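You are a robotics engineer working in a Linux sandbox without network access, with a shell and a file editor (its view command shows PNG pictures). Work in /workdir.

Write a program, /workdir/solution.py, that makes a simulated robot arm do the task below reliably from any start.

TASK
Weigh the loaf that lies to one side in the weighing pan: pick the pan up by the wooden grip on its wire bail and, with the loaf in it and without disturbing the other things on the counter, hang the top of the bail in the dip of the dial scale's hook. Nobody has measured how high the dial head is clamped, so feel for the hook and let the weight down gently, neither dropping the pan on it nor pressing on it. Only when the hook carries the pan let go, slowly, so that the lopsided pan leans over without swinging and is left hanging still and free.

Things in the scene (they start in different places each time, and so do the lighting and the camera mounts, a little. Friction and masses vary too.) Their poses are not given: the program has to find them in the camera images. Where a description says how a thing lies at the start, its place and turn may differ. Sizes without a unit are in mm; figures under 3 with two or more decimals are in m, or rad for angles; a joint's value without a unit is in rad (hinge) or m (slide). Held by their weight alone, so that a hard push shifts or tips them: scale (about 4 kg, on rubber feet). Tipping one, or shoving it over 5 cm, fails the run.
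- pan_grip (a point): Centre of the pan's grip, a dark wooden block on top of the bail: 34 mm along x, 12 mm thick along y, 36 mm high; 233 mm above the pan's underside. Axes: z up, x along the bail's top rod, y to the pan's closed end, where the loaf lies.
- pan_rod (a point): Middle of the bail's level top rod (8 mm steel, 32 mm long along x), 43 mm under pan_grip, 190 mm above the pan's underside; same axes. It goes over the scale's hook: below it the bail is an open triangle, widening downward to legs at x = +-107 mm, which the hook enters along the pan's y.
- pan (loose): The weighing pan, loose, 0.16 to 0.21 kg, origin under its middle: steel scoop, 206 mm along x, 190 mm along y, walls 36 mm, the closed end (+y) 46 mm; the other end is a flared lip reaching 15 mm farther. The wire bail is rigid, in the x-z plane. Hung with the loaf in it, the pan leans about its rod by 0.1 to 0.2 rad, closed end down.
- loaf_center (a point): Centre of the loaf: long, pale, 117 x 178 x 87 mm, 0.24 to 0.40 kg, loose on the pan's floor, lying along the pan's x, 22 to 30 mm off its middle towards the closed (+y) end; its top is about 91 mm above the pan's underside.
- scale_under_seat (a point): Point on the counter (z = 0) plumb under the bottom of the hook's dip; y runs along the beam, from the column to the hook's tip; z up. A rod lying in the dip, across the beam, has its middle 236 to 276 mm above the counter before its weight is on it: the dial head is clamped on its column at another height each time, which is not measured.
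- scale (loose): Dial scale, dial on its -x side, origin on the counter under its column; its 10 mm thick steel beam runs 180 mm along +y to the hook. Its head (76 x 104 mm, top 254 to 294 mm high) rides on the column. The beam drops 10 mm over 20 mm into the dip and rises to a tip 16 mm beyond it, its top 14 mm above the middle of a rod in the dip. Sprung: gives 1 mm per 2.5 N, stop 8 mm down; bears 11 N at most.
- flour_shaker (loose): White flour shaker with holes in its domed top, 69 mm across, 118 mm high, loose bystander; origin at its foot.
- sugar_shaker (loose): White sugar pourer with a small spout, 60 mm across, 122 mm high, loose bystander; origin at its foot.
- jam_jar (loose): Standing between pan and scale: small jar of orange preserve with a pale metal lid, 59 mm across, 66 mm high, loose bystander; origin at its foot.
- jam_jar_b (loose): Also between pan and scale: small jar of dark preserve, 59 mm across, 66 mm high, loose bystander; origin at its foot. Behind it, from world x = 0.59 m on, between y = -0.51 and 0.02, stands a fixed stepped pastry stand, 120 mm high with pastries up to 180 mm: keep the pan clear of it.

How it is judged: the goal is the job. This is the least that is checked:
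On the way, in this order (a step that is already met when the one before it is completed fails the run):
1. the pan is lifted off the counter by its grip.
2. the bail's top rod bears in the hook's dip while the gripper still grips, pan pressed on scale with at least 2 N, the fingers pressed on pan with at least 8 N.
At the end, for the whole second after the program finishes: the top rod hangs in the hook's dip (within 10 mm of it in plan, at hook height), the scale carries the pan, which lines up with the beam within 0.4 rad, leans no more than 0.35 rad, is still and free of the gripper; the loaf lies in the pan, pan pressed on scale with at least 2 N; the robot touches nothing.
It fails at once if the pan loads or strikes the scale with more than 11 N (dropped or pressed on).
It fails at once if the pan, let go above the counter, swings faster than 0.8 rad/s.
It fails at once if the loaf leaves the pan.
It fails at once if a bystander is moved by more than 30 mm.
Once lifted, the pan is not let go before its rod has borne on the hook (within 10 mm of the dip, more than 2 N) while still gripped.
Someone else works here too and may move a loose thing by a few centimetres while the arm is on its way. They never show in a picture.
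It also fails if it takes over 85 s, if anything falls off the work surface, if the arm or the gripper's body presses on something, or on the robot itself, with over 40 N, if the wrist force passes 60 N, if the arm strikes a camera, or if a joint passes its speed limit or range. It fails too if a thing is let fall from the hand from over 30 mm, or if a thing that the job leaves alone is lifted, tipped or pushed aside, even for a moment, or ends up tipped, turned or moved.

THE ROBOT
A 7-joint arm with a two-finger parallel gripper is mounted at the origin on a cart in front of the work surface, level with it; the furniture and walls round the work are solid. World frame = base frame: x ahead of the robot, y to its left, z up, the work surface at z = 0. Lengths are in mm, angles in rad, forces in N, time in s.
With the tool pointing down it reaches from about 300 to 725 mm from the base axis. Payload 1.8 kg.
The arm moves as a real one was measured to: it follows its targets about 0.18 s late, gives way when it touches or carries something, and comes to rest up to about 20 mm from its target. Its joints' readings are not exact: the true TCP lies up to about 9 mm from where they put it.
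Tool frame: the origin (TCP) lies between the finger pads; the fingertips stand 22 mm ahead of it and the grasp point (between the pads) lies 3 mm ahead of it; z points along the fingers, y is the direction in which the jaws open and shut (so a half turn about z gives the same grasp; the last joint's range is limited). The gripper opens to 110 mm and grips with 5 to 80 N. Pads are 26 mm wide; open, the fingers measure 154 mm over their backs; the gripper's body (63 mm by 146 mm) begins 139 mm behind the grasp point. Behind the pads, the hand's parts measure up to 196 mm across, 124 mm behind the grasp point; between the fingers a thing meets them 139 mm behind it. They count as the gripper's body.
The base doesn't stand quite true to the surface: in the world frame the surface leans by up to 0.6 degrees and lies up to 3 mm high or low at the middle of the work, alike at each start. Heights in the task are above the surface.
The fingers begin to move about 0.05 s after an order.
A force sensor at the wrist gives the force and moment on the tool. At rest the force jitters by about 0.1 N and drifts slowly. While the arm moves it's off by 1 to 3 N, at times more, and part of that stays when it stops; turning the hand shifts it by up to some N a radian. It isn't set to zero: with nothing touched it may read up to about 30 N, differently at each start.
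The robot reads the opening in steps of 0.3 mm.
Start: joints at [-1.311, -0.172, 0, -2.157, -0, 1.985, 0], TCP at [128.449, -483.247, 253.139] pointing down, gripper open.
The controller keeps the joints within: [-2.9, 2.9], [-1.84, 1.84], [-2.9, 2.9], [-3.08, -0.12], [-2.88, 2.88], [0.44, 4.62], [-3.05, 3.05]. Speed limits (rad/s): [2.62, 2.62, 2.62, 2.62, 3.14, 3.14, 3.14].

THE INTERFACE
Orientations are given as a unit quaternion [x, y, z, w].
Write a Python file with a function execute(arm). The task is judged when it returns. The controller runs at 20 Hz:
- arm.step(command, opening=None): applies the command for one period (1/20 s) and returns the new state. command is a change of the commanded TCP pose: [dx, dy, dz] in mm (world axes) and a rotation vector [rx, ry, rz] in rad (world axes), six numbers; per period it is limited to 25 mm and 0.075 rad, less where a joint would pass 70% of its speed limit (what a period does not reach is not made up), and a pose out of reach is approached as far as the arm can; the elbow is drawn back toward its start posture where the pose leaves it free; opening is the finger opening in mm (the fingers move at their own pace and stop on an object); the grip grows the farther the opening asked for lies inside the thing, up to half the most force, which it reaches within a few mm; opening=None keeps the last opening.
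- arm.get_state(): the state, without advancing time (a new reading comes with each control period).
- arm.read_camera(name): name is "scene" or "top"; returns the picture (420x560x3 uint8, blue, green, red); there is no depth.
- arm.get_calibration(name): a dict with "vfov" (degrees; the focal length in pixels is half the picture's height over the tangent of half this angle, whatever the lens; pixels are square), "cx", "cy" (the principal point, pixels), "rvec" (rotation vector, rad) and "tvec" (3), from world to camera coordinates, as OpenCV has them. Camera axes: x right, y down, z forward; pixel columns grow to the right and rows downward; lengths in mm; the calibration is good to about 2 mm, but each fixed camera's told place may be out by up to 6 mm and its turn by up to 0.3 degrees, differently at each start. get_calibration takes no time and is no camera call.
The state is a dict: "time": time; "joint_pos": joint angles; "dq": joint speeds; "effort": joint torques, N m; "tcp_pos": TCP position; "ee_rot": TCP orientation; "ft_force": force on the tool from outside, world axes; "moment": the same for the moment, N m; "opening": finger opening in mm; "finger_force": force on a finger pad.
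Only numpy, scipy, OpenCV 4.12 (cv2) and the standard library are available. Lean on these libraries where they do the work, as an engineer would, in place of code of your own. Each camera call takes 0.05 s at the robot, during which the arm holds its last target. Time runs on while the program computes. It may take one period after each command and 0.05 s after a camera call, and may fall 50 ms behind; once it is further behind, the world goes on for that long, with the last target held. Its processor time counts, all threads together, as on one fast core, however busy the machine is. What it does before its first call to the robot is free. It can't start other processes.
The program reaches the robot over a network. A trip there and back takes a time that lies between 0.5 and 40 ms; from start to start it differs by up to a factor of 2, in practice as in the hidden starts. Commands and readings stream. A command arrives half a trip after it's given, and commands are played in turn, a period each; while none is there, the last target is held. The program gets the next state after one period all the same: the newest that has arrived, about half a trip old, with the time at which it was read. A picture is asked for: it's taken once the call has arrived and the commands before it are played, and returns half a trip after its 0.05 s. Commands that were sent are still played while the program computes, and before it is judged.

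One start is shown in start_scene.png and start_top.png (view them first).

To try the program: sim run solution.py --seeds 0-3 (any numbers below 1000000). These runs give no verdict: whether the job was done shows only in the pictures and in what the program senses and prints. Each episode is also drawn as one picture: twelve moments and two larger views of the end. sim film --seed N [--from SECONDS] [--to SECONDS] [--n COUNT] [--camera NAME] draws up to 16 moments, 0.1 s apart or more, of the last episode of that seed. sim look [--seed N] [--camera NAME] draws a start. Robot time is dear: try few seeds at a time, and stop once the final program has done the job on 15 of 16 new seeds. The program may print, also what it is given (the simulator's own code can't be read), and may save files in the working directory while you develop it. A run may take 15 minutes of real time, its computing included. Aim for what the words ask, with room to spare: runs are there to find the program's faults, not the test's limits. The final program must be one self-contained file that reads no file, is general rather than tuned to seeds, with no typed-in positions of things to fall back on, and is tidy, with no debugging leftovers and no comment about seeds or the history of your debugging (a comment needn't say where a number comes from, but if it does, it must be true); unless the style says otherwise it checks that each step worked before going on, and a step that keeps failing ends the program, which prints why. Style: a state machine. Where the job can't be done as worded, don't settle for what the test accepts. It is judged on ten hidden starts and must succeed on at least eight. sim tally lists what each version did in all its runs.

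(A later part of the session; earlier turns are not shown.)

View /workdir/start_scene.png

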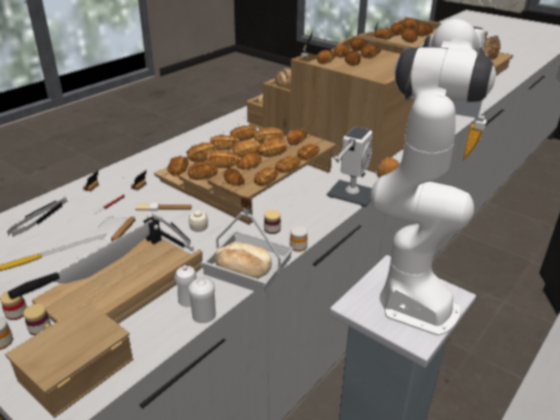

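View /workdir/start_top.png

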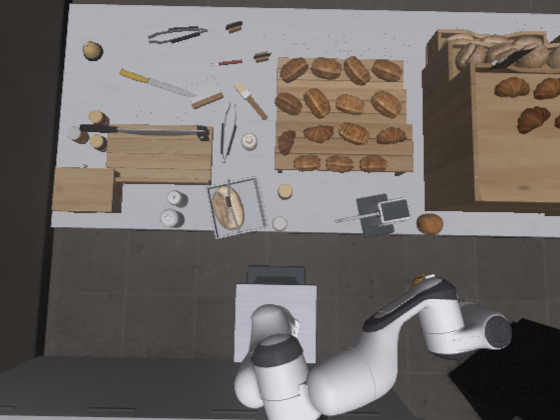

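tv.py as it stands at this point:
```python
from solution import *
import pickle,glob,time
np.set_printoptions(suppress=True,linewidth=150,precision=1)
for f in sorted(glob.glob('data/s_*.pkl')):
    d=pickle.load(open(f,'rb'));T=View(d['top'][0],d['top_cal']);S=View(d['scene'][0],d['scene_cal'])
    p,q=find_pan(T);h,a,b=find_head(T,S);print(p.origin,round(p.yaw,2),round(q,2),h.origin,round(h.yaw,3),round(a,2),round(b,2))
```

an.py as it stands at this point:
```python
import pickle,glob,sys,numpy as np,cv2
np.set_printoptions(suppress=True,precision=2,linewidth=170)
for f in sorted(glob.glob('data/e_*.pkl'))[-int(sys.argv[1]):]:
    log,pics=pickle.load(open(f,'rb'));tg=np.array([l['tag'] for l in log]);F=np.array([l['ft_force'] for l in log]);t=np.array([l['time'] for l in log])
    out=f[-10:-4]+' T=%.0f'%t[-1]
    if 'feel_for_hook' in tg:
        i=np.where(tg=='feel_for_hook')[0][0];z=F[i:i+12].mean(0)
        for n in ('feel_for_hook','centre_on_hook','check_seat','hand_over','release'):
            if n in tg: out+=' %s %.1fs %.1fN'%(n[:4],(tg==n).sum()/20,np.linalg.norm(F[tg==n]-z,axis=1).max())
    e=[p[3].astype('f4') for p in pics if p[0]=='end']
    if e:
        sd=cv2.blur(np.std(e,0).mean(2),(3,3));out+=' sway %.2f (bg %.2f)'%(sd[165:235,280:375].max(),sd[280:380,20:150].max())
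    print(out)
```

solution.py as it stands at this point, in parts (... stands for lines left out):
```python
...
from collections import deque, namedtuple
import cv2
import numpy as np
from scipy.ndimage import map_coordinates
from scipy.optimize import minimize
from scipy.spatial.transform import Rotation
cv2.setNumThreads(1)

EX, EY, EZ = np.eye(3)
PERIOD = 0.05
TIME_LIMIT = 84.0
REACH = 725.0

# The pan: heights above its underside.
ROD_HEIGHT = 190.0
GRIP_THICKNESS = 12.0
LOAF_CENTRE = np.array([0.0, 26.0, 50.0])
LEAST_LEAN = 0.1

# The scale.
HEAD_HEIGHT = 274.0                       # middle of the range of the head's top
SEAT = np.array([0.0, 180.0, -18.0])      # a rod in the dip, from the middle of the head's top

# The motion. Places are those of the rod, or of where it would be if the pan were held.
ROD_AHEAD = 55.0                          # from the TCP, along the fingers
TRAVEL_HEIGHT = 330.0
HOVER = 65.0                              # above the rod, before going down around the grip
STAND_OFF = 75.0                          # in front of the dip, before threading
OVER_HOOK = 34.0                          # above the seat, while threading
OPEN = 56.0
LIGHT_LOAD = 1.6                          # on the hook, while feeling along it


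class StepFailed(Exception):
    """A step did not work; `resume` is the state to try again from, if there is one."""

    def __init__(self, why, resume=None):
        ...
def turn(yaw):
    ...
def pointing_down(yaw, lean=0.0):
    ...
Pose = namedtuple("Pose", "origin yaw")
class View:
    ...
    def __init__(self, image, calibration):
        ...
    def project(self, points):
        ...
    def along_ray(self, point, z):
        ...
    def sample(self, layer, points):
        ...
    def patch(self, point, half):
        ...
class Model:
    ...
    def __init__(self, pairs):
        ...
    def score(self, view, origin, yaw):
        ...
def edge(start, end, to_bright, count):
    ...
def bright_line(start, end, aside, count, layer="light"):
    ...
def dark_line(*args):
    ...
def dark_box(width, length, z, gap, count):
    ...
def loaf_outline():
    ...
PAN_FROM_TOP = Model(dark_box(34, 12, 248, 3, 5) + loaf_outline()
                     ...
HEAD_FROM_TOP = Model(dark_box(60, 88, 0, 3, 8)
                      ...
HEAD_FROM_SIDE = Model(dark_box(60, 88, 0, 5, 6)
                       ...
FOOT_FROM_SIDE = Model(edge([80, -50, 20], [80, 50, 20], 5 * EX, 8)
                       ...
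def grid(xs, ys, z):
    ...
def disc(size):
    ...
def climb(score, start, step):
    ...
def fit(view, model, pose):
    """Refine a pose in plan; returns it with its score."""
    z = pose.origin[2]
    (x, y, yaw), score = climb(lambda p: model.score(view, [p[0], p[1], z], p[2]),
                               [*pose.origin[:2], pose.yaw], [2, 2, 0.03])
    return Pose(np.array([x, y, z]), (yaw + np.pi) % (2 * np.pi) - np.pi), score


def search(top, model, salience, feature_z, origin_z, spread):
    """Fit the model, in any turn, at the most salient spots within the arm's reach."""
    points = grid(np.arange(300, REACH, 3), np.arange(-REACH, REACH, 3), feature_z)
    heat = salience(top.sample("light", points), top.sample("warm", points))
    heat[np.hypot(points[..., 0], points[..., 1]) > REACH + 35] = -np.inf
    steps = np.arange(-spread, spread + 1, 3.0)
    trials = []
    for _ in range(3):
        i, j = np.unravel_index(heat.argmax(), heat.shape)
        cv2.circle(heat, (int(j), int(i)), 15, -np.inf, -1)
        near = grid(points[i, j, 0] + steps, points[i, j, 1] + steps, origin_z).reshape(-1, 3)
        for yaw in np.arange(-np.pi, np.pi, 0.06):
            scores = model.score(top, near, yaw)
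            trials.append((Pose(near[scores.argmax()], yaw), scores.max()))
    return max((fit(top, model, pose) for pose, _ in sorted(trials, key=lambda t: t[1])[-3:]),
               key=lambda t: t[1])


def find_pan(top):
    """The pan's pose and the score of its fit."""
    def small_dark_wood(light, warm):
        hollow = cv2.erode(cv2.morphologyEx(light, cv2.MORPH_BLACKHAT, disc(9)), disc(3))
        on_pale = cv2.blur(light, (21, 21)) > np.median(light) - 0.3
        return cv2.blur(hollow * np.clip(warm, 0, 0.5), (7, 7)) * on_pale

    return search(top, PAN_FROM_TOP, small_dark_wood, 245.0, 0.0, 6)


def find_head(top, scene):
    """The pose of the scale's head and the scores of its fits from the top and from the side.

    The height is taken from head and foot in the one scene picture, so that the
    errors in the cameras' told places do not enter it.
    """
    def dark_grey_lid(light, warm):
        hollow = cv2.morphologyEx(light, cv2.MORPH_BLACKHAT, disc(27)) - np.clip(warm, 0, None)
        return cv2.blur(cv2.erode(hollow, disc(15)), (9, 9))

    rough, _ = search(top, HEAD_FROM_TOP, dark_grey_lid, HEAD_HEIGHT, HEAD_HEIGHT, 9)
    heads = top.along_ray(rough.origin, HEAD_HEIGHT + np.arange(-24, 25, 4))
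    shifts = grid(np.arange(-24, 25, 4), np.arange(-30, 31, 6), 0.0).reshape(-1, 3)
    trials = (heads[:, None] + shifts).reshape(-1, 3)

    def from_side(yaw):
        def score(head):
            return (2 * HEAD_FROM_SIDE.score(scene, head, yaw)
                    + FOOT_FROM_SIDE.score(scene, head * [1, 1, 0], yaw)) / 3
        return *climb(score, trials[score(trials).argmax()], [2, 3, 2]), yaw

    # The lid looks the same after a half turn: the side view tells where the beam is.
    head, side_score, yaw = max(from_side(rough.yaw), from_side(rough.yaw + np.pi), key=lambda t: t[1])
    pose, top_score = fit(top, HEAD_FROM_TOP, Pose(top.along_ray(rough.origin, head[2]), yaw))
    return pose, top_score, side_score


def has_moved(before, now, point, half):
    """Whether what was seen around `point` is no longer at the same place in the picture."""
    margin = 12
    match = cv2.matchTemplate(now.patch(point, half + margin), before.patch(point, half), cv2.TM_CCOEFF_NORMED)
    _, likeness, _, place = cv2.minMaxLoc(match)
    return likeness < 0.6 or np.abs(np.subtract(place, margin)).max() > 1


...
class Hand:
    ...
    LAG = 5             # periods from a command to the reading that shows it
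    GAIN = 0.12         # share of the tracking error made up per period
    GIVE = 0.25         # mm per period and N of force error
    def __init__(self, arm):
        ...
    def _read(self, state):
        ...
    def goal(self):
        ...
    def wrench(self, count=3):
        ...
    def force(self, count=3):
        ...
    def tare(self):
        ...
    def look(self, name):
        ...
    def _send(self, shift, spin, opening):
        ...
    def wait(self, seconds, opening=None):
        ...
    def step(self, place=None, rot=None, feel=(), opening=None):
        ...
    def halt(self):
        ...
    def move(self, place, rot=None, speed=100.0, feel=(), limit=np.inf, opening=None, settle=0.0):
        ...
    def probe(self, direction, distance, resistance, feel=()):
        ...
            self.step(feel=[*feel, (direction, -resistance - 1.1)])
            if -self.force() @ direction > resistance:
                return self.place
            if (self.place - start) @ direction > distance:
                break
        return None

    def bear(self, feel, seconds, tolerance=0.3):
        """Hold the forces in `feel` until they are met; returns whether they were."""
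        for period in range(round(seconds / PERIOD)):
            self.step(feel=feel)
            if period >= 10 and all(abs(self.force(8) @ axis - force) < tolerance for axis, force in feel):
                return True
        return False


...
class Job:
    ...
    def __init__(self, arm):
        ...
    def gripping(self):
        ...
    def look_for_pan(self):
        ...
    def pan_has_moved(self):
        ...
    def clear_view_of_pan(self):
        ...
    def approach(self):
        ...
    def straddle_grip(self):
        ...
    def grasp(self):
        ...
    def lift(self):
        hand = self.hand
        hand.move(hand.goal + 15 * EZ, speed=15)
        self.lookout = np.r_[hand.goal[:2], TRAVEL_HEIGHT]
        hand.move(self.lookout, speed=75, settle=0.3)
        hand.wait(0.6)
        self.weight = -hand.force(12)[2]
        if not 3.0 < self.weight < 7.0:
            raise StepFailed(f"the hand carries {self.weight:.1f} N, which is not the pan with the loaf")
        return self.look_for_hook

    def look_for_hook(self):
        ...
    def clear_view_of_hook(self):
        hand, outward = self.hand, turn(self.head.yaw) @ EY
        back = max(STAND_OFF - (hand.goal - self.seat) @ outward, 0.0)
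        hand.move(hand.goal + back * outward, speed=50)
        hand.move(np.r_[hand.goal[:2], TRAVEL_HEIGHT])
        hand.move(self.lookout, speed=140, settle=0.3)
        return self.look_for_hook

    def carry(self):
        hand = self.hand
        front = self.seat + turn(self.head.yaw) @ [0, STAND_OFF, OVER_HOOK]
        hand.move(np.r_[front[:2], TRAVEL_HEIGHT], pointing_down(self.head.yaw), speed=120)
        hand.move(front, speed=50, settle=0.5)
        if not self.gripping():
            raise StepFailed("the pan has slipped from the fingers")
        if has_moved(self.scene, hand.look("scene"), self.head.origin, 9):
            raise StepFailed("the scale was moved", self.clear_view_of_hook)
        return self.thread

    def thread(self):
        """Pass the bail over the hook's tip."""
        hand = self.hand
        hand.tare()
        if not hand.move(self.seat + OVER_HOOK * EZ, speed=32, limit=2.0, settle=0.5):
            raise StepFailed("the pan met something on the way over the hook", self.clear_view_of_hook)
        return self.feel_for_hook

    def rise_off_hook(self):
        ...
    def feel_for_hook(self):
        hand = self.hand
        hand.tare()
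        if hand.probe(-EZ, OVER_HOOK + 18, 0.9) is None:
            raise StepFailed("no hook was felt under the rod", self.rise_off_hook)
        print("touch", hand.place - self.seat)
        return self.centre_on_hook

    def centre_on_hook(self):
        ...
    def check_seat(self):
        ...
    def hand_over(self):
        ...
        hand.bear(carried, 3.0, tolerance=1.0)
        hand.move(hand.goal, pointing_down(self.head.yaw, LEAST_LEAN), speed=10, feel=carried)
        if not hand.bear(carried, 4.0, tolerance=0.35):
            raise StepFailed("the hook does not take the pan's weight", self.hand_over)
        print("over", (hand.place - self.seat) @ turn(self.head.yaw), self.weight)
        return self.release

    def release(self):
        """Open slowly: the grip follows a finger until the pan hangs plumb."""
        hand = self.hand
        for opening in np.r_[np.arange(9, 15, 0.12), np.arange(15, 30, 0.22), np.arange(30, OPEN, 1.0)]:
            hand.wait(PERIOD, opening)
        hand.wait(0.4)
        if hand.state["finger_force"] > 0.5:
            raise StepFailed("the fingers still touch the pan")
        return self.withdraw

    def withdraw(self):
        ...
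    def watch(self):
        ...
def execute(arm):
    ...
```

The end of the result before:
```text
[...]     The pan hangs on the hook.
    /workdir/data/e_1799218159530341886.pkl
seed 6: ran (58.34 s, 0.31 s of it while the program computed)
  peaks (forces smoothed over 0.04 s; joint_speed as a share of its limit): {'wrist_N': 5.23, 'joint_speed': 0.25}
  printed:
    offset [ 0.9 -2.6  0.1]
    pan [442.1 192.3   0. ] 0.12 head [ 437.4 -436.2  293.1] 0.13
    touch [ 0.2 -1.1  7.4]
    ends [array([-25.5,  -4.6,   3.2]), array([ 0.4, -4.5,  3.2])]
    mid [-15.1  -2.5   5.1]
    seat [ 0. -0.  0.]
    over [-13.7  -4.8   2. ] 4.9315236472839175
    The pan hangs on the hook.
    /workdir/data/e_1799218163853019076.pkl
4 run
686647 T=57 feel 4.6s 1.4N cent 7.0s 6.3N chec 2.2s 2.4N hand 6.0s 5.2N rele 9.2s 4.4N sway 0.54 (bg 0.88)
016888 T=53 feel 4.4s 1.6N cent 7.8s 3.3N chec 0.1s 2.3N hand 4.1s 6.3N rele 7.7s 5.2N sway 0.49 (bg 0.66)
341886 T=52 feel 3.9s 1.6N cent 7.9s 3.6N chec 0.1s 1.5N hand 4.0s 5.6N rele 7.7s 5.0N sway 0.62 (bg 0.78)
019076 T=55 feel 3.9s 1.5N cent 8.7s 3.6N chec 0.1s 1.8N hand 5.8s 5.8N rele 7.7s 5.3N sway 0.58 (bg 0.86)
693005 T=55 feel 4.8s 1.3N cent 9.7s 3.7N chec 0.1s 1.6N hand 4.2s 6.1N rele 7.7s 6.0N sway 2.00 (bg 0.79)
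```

```bash
cd /workdir; cat > ov.py <<'E'
from solution import *
import pickle,glob,sys
def draw(v,models,c,half,k):
    x0,y0=(v.project(c)-half).round().astype(int)
    im=cv2.resize(v.image[y0:y0+2*half,x0:x0+2*half],None,fx=k,fy=k,interpolation=cv2.INTER_CUBIC)
    for m,o,y in models:
        for g in m.pairs.values():
            for i,c in enumerate([(0,255,0),(0,0,255)]):
                for uv in v.project(g[i]@turn(y).T+o): cv2.circle(im,tuple(((uv-[x0,y0]+.5)*k-.5).round().astype(int)),1,c,-1)
    return im
log,pics=pickle.load(open(glob.glob('data/e_*693005.pkl')[0],'rb'))
P=[View(p[3],p[4]) for p in pics if p[0]=='look_for_hook'];r=[]
for S,T in (P[:2],P[2:4]):
    h,a,b=find_head(T,S);print(h,a,b)
    r.append(np.hstack([draw(T,[(HEAD_FROM_TOP,*h)],h.origin+[0,60,0],45,7),draw(S,[(HEAD_FROM_SIDE,*h),(FOOT_FROM_SIDE,h.origin*[1,1,0],h.yaw)],h.origin-[0,0,130],45,7)]))
e=np.array([p[3] for p in pics if p[0]=='end'],'f4')
a=cv2.resize(e[0,130:240,280:390].astype('u1'),(630,630));b=cv2.resize((e.std(0)[130:240,280:390]*60).clip(0,255).astype('u1'),(630,630))
cv2.imwrite('pics/t.png',np.vstack(r+[np.hstack([a,b])]))
X=e[:,165:235,280:375].reshape(20,-1);X-=X.mean(0);U,s,V=np.linalg.svd(X,full_matrices=False);print(s[:4],(U[:,0]*s[0]).round())
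E
python3 ov.py; python3 pl.py -1 pics/a.png 24 70;python3 pl.py -4 pics/b.png 24 70
```

View /workdir/pics/t.png

View /workdir/pics/a.png

View /workdir/pics/b.png

```text
Pose(origin=array([ 423.10016484, -436.14172207,  289.30409335]), yaw=np.float64(0.07860149801161764)) 0.1938633769750595 0.16401465237140656
Pose(origin=array([ 423.33626676, -448.37502147,  258.57715986]), yaw=np.float64(0.1975631193550198)) 0.4253324270248413 0.3122675120830536
[91.64609  63.274952 59.870422 59.67447 ] [-20. -19. -19. -19. -21. -19. -19. -19. -12. -12.  -9.  -8.  24.  23.
  25.  26.  26.  25.  25.  24.]
```

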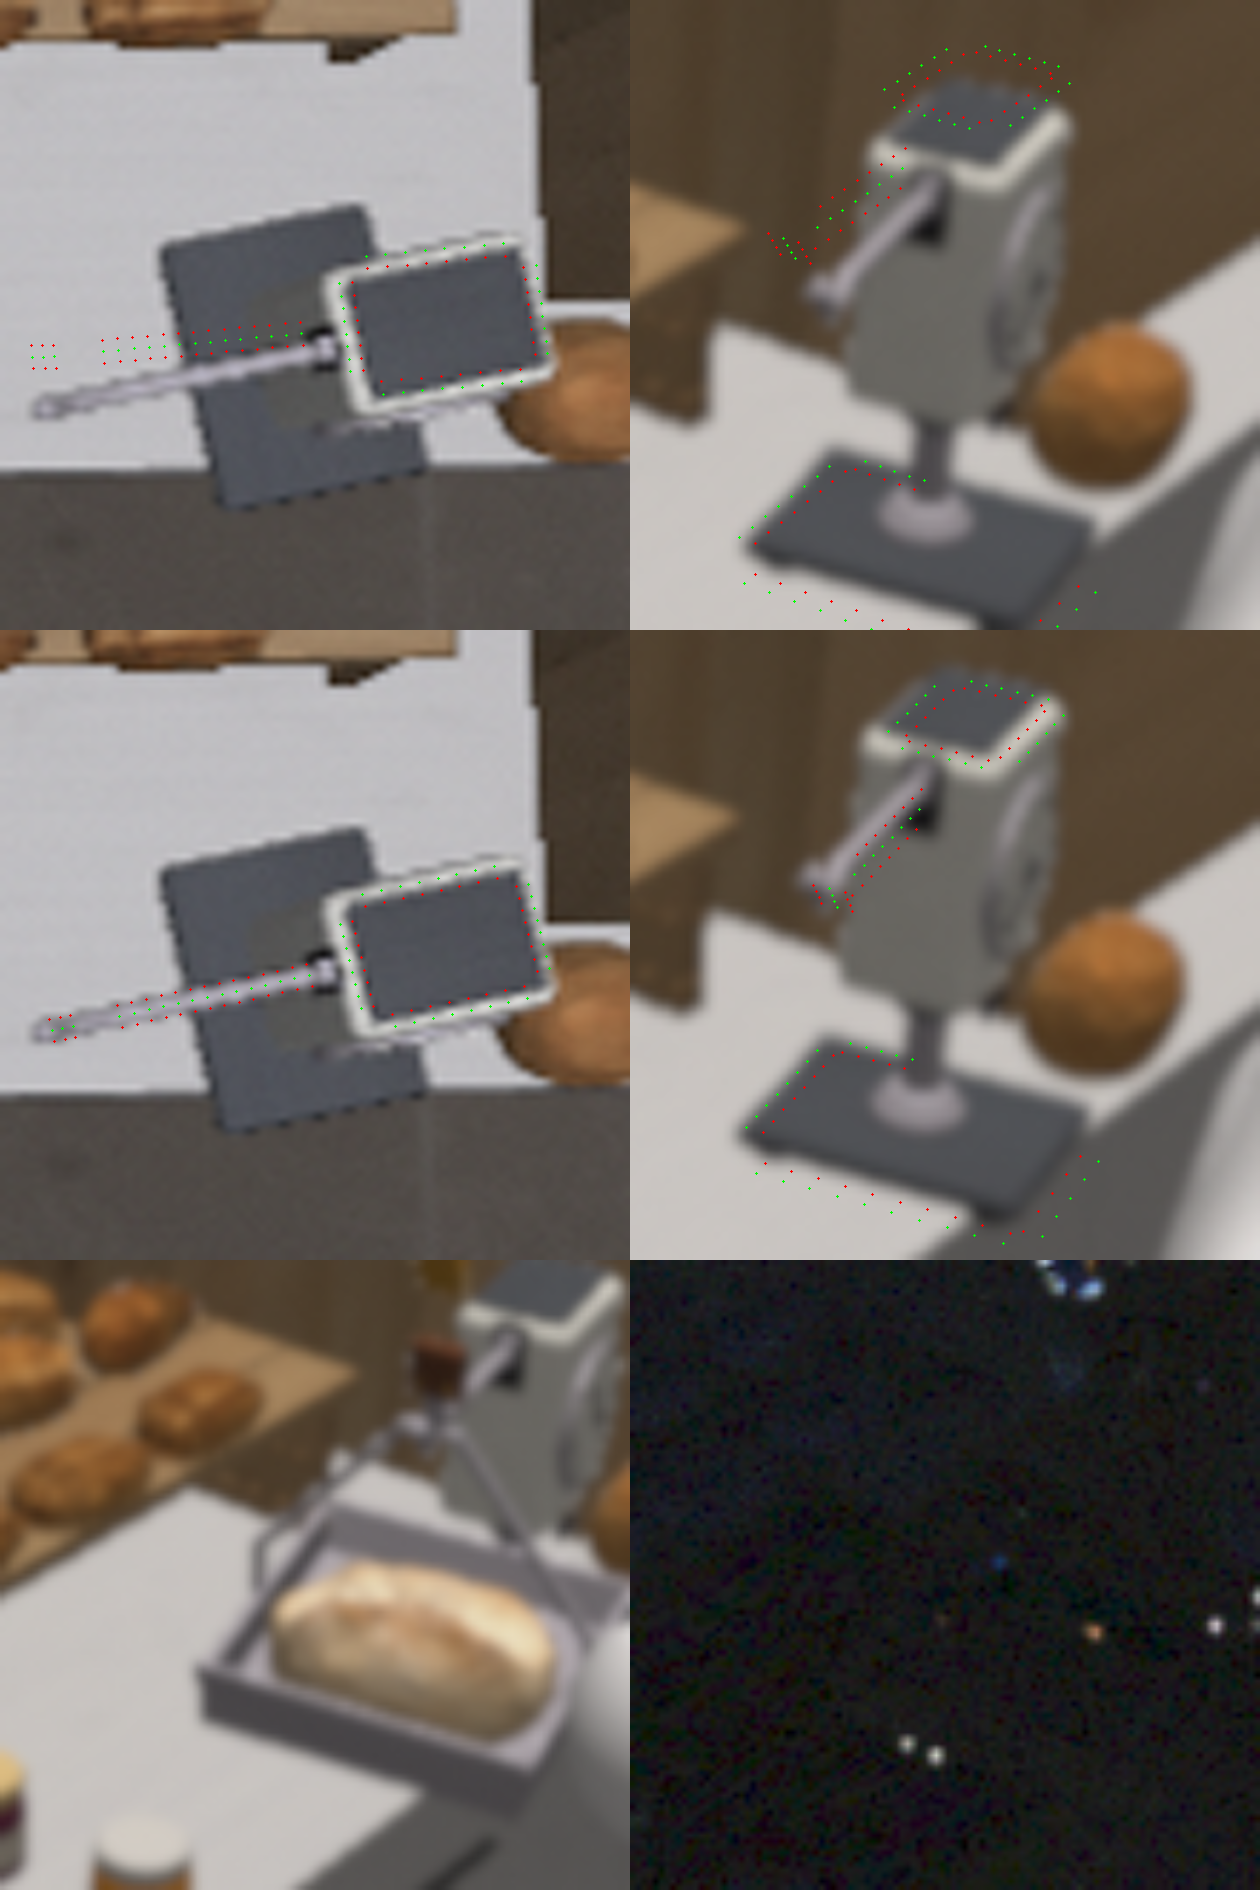

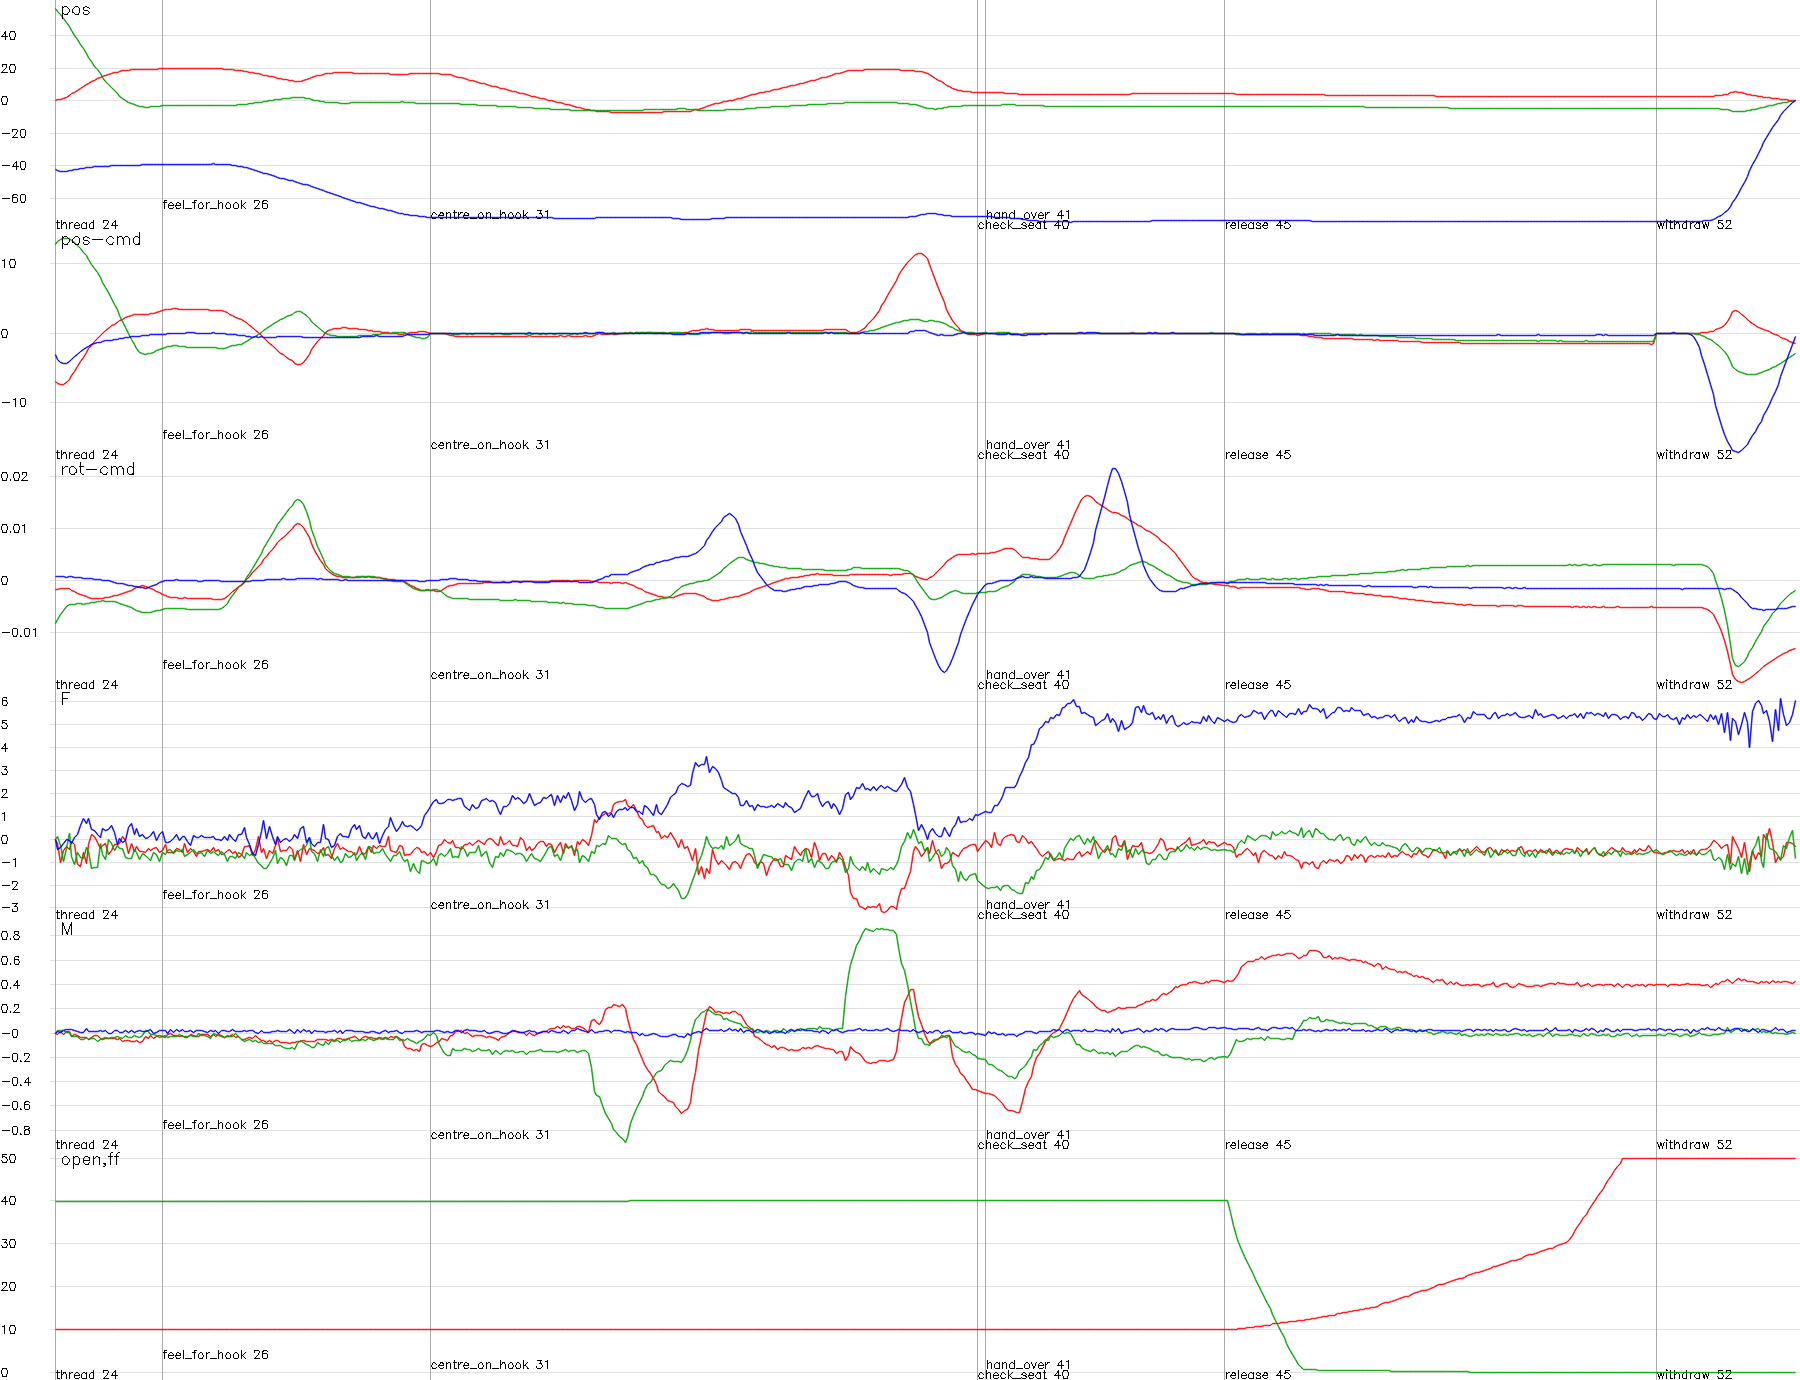

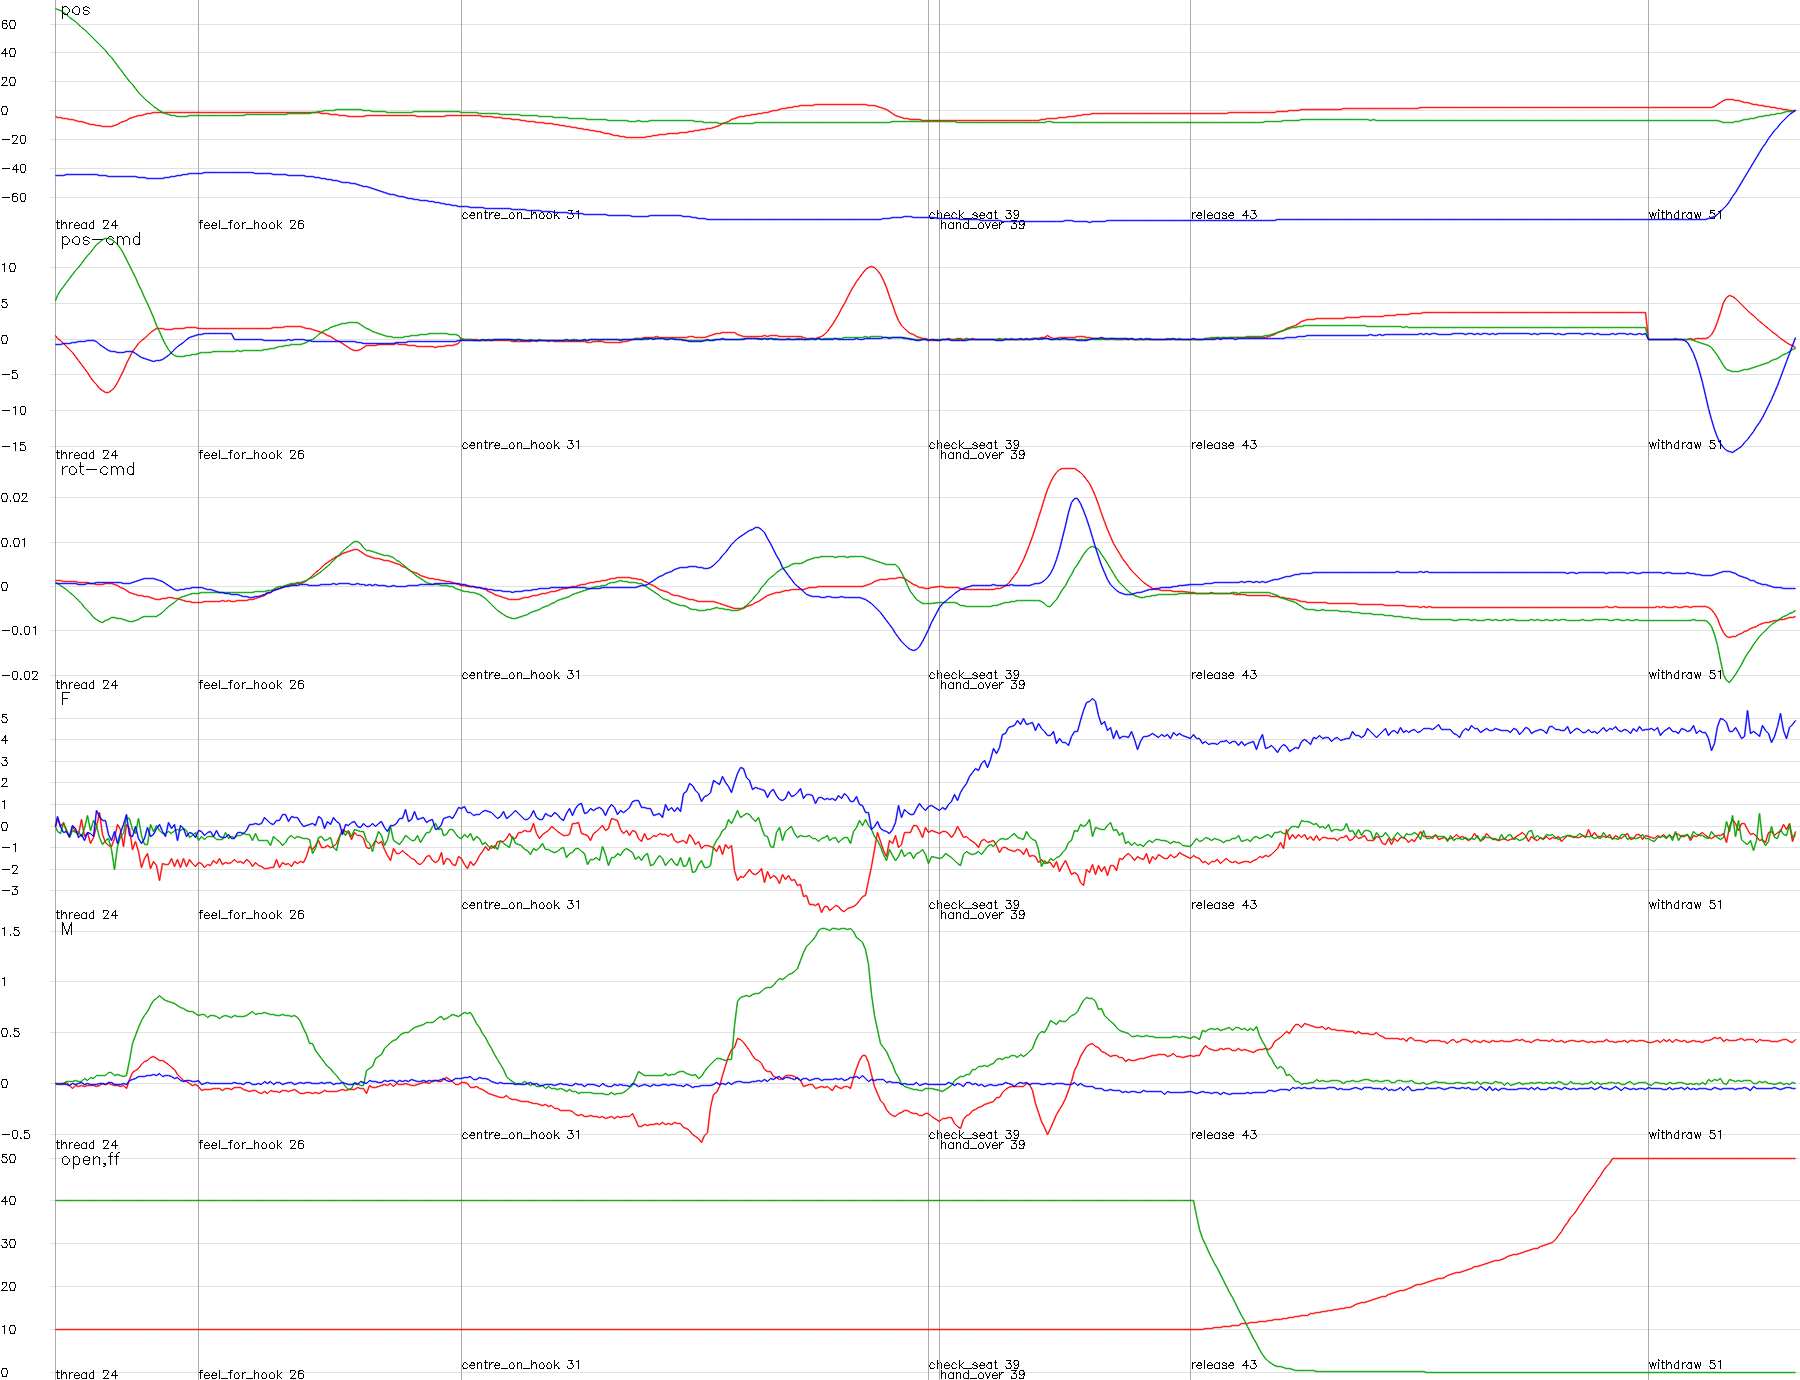

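```bash
cd /workdir; cat > tv2.py <<'E'
from solution import *
import solution,pickle,glob,time
np.set_printoptions(suppress=True,linewidth=150,precision=1)
V=[]
for f in sorted(glob.glob('data/s_*.pkl')):
    d=pickle.load(open(f,'rb'));V+=[(f[-9:-4],View(d['top'][k],d['top_cal']),View(d['scene'][k],d['scene_cal'])) for k in (0,)]
for f in sorted(glob.glob('data/e_*.pkl'))[2:]:
    P=[View(p[3],p[4]) for p in pickle.load(open(f,'rb'))[1] if p[0]=='look_for_hook']
    V+=[(f[-9:-4],P[i+1],P[i]) for i in range(0,len(P),2)]
def g(light,warm):
    hollow = cv2.morphologyEx(light, cv2.MORPH_BLACKHAT, disc(27)) - np.clip(warm, 0, None)
    return cv2.blur(cv2.erode(hollow, disc(15)), (9, 9))
for n,T,S in V:
    points = grid(np.arange(300, REACH, 3), np.arange(-REACH, REACH, 3), 274.)
    heat = g(T.sample("light", points), T.sample("warm", points));heat[np.hypot(points[..., 0], points[..., 1]) > REACH + 35] = -np.inf
    r,q=search(T,HEAD_FROM_TOP,g,274.,274.,18);o=[]
    for _ in range(3):
        i, j = np.unravel_index(heat.argmax(), heat.shape);o.append((*(points[i,j]-r.origin)[:2],heat[i,j]*10))
        cv2.circle(heat, (int(j), int(i)), 15, -np.inf, -1)
    print(n,r.origin,round(r.yaw,2),round(q,2),np.array(o).ravel())
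E
python3 tv2.py
```

```text
85758 [ 424.1 -442.2  274. ] -3.09 0.41 [  13.9   95.2    4.1   -1.1   -0.8    4.  -124.1  605.2    2.4]
78627 [ 433.3 -391.2  274. ] 0.29 0.39 [   7.7   95.2    4.3   -1.3    2.2    3.5 -133.3  545.2    2.8]
21641 [ 432.3 -439.9  274. ] 3.13 0.49 [  2.7   5.9   4.3  17.7 101.9   0.6 -27.3 509.9   0.1]
23556 [ 430.9 -411.2  274. ] 0.3 0.43 [  -1.9    4.2    4.1 -130.9  601.2    4.1 -130.9  550.2    3.8]
64418 [ 461.9 -434.5  274. ] 0.05 0.49 [   3.1    6.5    4.8  -62.9  102.5    2.  -161.9  606.5    0.9]
92128 [ 463.8 -422.4  274. ] 0.03 0.46 [   1.2    6.4    4.3  -58.8   93.4    2.2 -163.8  612.4    1. ]
35395 [ 439.5 -443.5  274. ] 0.13 0.44 [  -1.5    3.5    4.4 -139.5  627.5    2.5   10.5   99.5    1.4]
91285 [ 469.1 -375.4  274. ] 0.1 0.44 [-58.1  79.4   5.9   1.9   1.4   4.4   4.9  88.4   1.7]
35486 [ 483.7 -446.8  274. ] 0.06 0.37 [   2.3    6.8    3.5 -183.7  627.8    2.2 -180.7  582.8    1.6]
62500 [ 483.5 -367.2  274. ] 0.19 0.46 [ -66.5   74.2    3.4    2.5   -3.8    3.3 -183.5  515.2    2.3]
11639 [ 431.2 -400.5  274. ] 0.25 0.51 [   0.8    2.5    5.     6.8  101.5    3.4 -131.2  536.5    0.9]
74604 [ 450.3 -363.7  274. ] 0.03 0.46 [  2.7  -4.3   4.3 -57.3  79.7   3.1   8.7  85.7   0.7]
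40830 [ 457.8 -444.3  274. ] 0.09 0.41 [-52.8  88.3   4.6   1.2   1.3   3.8  16.2  91.3   1.5]
24933 [ 447.  -398.1  274. ] 0.1 0.44 [-54.   84.1   4.9   3.   -2.9   4.3   9.   90.1   1. ]
61722 [ 500.6 -367.9  274. ] 0.03 0.47 [ -65.6   80.9    4.3    0.4   -0.1    4.2 -200.6  497.9    1.7]
19129 [ 424.8 -386.1  274. ] 3.14 0.48 [   1.2    6.1    4.3   16.2   90.1    1.4 -124.8  552.1    0.9]
22264 [ 433.3 -391.3  274. ] 0.29 0.39 [  7.7  95.3   4.3  -1.3   2.3   3.5 -40.3  80.3   1.4]
22264 [ 433.3 -391.3  274. ] 0.29 0.39 [  7.7  95.3   4.2  -1.3   2.3   3.5 -58.3 791.3   1.5]
86647 [ 432.3 -439.8  274. ] 3.13 0.49 [  2.7   5.8   4.3 -30.3 782.8   3.7  56.7 575.8   1.8]
16888 [ 463.7 -422.4  274. ] 0.03 0.45 [  1.3   6.4   4.3 -58.7  93.4   2.2  -4.7 654.4   1.4]
41886 [ 469.1 -375.4  274. ] 0.1 0.44 [-58.1  79.4   5.9   1.9  -1.6   4.5 -91.1 745.4   1.8]
19076 [ 439.4 -443.5  274. ] 0.13 0.44 [ -1.4   3.5   4.4  13.6  96.5   1.4  31.6 657.5   1.2]
93005 [ 424.1 -442.2  274. ] -3.09 0.41 [ 13.9  95.2   4.1  -1.1   2.2   4.  -61.1 815.2   1.7]
93005 [ 422.2 -442.5  274. ] 0.2 0.41 [ 15.8  95.5   4.1   0.8   2.5   4.  -59.2 815.5   1.7]
```

```bash
cd /workdir; cat > ed.py <<'E'
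s=open('solution.py').read()
def rep(a,b):
    global s
    assert s.count(a)==1,a
    s=s.replace(a,b)
def between(a,b,new):
    global s
    i=s.index(a);j=s.index(b,i);s=s[:i]+new+s[j:]
def save(): open('solution.py','w').write(s)
E
python3 - <<'E'
import ed
from ed import rep,between
between('def search(','def find_pan','''def scan(top, model, origin, yaws):
    """The best fit within a centimetre of `origin`, in any of the turns `yaws`."""
    steps = np.arange(-9, 10, 3)
    near = grid(origin[0] + steps, origin[1] + steps, origin[2]).reshape(-1, 3)
    scores = np.array([model.score(top, near, yaw) for yaw in yaws])
    i, j = np.unravel_index(scores.argmax(), scores.shape)
    return fit(top, model, Pose(near[j], yaws[i]))


def search(top, model, salience, feature_z, origin_z):
    """The best fit, in any turn, at the most salient spots within the arm's reach."""
    points = grid(np.arange(300, REACH, 3), np.arange(-REACH, REACH, 3), feature_z)
    heat = salience(top.sample("light", points), top.sample("warm", points))
    heat[np.hypot(points[..., 0], points[..., 1]) > REACH + 35] = -np.inf
    fits = []
    for _ in range(4):
        i, j = np.unravel_index(heat.argmax(), heat.shape)
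        cv2.circle(heat, (int(j), int(i)), 15, -np.inf, -1)
        fits.append(scan(top, model, np.r_[points[i, j, :2], origin_z], np.arange(-np.pi, np.pi, 0.05)))
    return max(fits, key=lambda f: f[1])


''')
rep('245.0, 0.0, 6)','245.0, 0.0)')
between('    rough, _ = search','def has_moved','''    def add_height(rough):
        def score(head):
            return (2 * HEAD_FROM_SIDE.score(scene, head, rough.yaw)
                    + FOOT_FROM_SIDE.score(scene, head * [1, 1, 0], rough.yaw)) / 3

        heads = top.along_ray(rough.origin, HEAD_HEIGHT + np.arange(-24, 25, 4))
        shifts = grid(np.arange(-24, 25, 4), np.arange(-30, 31, 6), 0.0).reshape(-1, 3)
        trials = (heads[:, None] + shifts).reshape(-1, 3)
        head, side_score = climb(score, trials[score(trials).argmax()], [2, 3, 2])
        return *fit(top, HEAD_FROM_TOP, Pose(top.along_ray(rough.origin, head[2]), rough.yaw)), side_score

    # The lid looks the same after a half turn: the side view tells where the beam is.
    one_way, _ = search(top, HEAD_FROM_TOP, dark_grey_lid, HEAD_HEIGHT, HEAD_HEIGHT)
    other_way, _ = scan(top, HEAD_FROM_TOP, one_way.origin, one_way.yaw + np.pi + np.arange(-0.3, 0.3, 0.03))
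    return max(add_height(one_way), add_height(other_way), key=lambda f: f[2])


''')
rep('''LEAST_LEAN = 0.1
''','''LEAST_LEAN = 0.1
ROD_PLAY = 13.0                           # from its middle on the beam until a leg of the bail meets it
''')
rep('# The pan: heights above its underside.','# The pan; heights are above its underside.')
rep('''TRAVEL_HEIGHT = 330.0
''','''TRAVEL_HEIGHT = 330.0                     # the empty hand clears the scale
CARRY_HEIGHT = 380.0                      # the pan clears the pastries
''')
rep('''OVER_HOOK = 34.0                          # above the seat, while threading
''','''OVER_HOOK = 40.0                          # above the seat, while threading
SIDE_STEP = 12.0                          # to the dial's side, away from the pastry stand, while threading
''')
rep('''        self.lookout = np.r_[hand.goal[:2], TRAVEL_HEIGHT]
        hand.move(self.lookout, speed=75, settle=0.3)''','''        self.lookout = np.r_[hand.goal[:2], CARRY_HEIGHT]
        hand.move(self.lookout, speed=90, settle=0.3)''')
rep('''        hand.move(np.r_[hand.goal[:2], TRAVEL_HEIGHT])
''','''        hand.move(np.r_[hand.goal[:2], CARRY_HEIGHT])
''')
rep('[0, STAND_OFF, OVER_HOOK]','[-SIDE_STEP, STAND_OFF, OVER_HOOK]')
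rep('np.r_[front[:2], TRAVEL_HEIGHT]','np.r_[front[:2], CARRY_HEIGHT]')
rep('hand.move(front, speed=50,','hand.move(front, speed=60,')
rep('''        if not hand.move(self.seat + OVER_HOOK * EZ, speed=32''','''        over_dip = self.seat + turn(self.head.yaw) @ [-SIDE_STEP, -1, OVER_HOOK]
        if not hand.move(over_dip, speed=32''')
between('        print("touch"','    def release','''        print("touch", (hand.place - self.seat) @ turn(self.head.yaw))
        return self.find_dip

    def find_dip(self):
        """Draw the rod outward, resting lightly, until the hook's rising tip stops it."""
        hand = self.hand
        if hand.probe(turn(self.head.yaw) @ EY, 25, 0.9, [(EZ, LIGHT_LOAD)]) is None:
            raise StepFailed("the rod does not lie in the dip", self.rise_off_hook)
        print("seat", (hand.place - self.seat) @ turn(self.head.yaw))
        return self.centre_on_hook

    def centre_on_hook(self):
        """Slide the rod until a leg of the bail meets the beam, then back to its middle.

        On the way back the hand tilts the pan about the rod, the way it wants to lean.
        """
        hand = self.hand
        sideways, outward, _ = turn(self.head.yaw).T
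        resting = [(EZ, LIGHT_LOAD), (outward, -0.3)]
        end = hand.probe(-sideways, 40, 1.9, resting)
        if end is None:
            raise StepFailed("the bail's leg was not felt against the hook", self.rise_off_hook)
        print("end", (end - self.seat) @ turn(self.head.yaw))
        hand.halt()
        hand.move(end + ROD_PLAY * sideways, pointing_down(self.head.yaw, LEAST_LEAN),
                  speed=9, feel=resting, limit=5.0, settle=0.8)
        print("mid", (hand.place - self.seat) @ turn(self.head.yaw))
        if end[2] - hand.place[2] > 4:
            raise StepFailed("the rod had not yet come down into the dip", self.centre_on_hook)
        return self.hand_over

    def hand_over(self):
        """Let the hook take the pan's weight, no more, with no pull to any side."""
        hand = self.hand
        sideways, outward, _ = turn(self.head.yaw).T
        if not hand.bear([(EZ, self.weight), (outward, 0.0), (sideways, 0.0)], 5.0):
            raise StepFailed("the hook does not take the pan's weight", self.hand_over)
        print("over", (hand.place - self.seat) @ turn(self.head.yaw), self.weight)
        return self.release

''')
rep('seconds, tolerance=0.3)','seconds)')
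rep('< tolerance for','< 0.35 for')
ed.save()
E
sed -i "s/'check_seat',/'find_dip',/; s/for n in ('feel_for_hook'/for n in ('thread','feel_for_hook'/" an.py
python3 tv.py; cat solution.py dbg.py > d.py; sim run d.py --seeds 12-15 | grep -v drawn; python3 an.py 4
```

```text
[438.6 167.8   0. ] 0.15 0.37 [ 423.4 -448.5  258.2] 0.198 0.43 0.29
[438.9 177.1   0. ] 0.08 0.44 [ 435.1 -398.4  253.3] 0.29 0.42 0.26
[452.1 143.1   0. ] -0.14 0.4 [ 432.6 -438.8  276.8] 0.042 0.41 0.3
[436.3 189.8   0. ] -0.04 0.41 [ 431.5 -413.8  267.6] 0.296 0.44 0.25
[431.8 192.6   0. ] 0.23 0.4 [ 459.7 -427.3  291.9] 0.047 0.47 0.3
[434.3 211.1   0. ] 0.22 0.43 [ 463.3 -420.7  278.4] 0.031 0.45 0.31
[442.  192.3   0. ] 0.12 0.35 [ 437.  -435.1  296.1] 0.133 0.43 0.32
[439.3 164.9   0. ] -0.27 0.38 [ 471.9 -381.3  255.8] 0.103 0.46 0.35
[432.6 197.7   0. ] -0.05 0.4 [ 483.7 -446.7  274.3] 0.059 0.37 0.28
[431.3 205.2   0. ] 0.17 0.41 [ 485.9 -372.   259.1] 0.192 0.47 0.31
[438.2 164.6   0. ] -0.23 0.4 [ 429.7 -394.8  290.8] 0.255 0.51 0.32
[458.3 136.9   0. ] -0.07 0.43 [ 452.5 -369.1  256.4] 0.03 0.47 0.34
[460.4 190.7   0. ] 0.25 0.37 [ 459.7 -450.7  257.5] 0.093 0.43 0.33
[430.2 154.8   0. ] 0.3 0.41 [ 449.4 -404.3  256.1] 0.106 0.45 0.31
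[434.2 201.3   0. ] -0.03 0.37 [ 500.6 -367.8  274.2] 0.03 0.47 0.34
[434.6 197.2   0. ] 0.23 0.4 [ 425.9 -388.2  268.2] 0.064 0.48 0.33
seed 12: ran (52.06 s, 0.57 s of it while the program computed)
  peaks (forces smoothed over 0.04 s; joint_speed as a share of its limit): {'wrist_N': 5.12, 'joint_speed': 0.26}
  printed:
    offset [ 2.4 -7.9 -0.5]
    pan [434.6 197.2   0. ] 0.24 head [ 425.8 -387.9  269.2] 0.06
    touch [-12.1  -1.9   6. ]
    seat [-12.   -2.    5.9]
    end [-21.1  -5.7   1.5]
    mid [-8.5 -6.1  2. ]
    over [-8.5 -6.1  0.6] 4.563246370970668
    The pan hangs on the hook.
    /workdir/data/e_1799218549246988402.pkl
seed 13: ran (52.97 s, 0.49 s of it while the program computed)
  peaks (forces smoothed over 0.04 s; joint_speed as a share of its limit): {'wrist_N': 4.72, 'joint_speed': 0.25}
  printed:
    offset [ 1.8 -6.1 -0.2]
    pan [460.5 190.7   0. ] 0.25 head [ 459.8 -451.   256.7] 0.09
    touch [-11.9  -2.2   5.3]
    seat [-11.9  -2.2   5. ]
    end [-23.1  -3.4   4. ]
    mid [-10.3  -4.    4. ]
    over [-10.2  -4.    2.6] 4.214229276395652
    The pan hangs on the hook.
    /workdir/data/e_1799218548148539926.pkl
seed 14: ran (55.94 s, 0.48 s of it while the program computed)
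  peaks (forces smoothed over 0.04 s; joint_speed as a share of its limit): {'wrist_N': 5.17, 'joint_speed': 0.26}
  printed:
    offset [  3.8 -11.8  -0. ]
    pan [430.2 154.8   0. ] 0.3 head [ 449.4 -404.3  256.1] 0.11
    touch [-10.6  -1.7  18.9]
    seat [-10.9  11.6  19. ]
    end [-26.6   6.8  18.5]
    mid [-13.8  13.5  26.4]
    over [-16.2  11.4  23.9] 4.992723564078103
    The pan hangs on the hook.
    /workdir/data/e_1799218562658809033.pkl
seed 15: stopped at 24.39 s: the force at the wrist passed 60 N (24.39 s, 0.48 s of it while the program computed)
  peaks (forces smoothed over 0.04 s; joint_speed as a share of its limit): {'wrist_N': 60.18, 'joint_speed': 0.26}
  printed:
    offset [ 0.8 -5.7 -1.1]
    pan [434.3 201.3   0. ] -0.03 head [ 500.6 -367.8  274.1] 0.03
    /workdir/data/e_1799218495290025615.pkl
4 run
025615 T=24
539926 T=50 thre 3.5s 1.1N feel 4.8s 1.3N cent 5.4s 2.9N find 0.2s 1.9N hand 1.5s 4.3N rele 7.7s 4.5N sway 1.17 (bg 0.85)
988402 T=49 thre 3.5s 1.2N feel 5.0s 1.7N cent 5.2s 3.1N find 0.1s 1.3N hand 1.4s 4.8N rele 7.7s 5.0N sway 1.28 (bg 0.78)
809033 T=53 thre 3.5s 1.6N feel 3.4s 1.5N cent 6.2s 3.5N find 2.3s 2.2N hand 3.5s 5.3N rele 7.7s 5.0N sway 0.49 (bg 0.63)
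```

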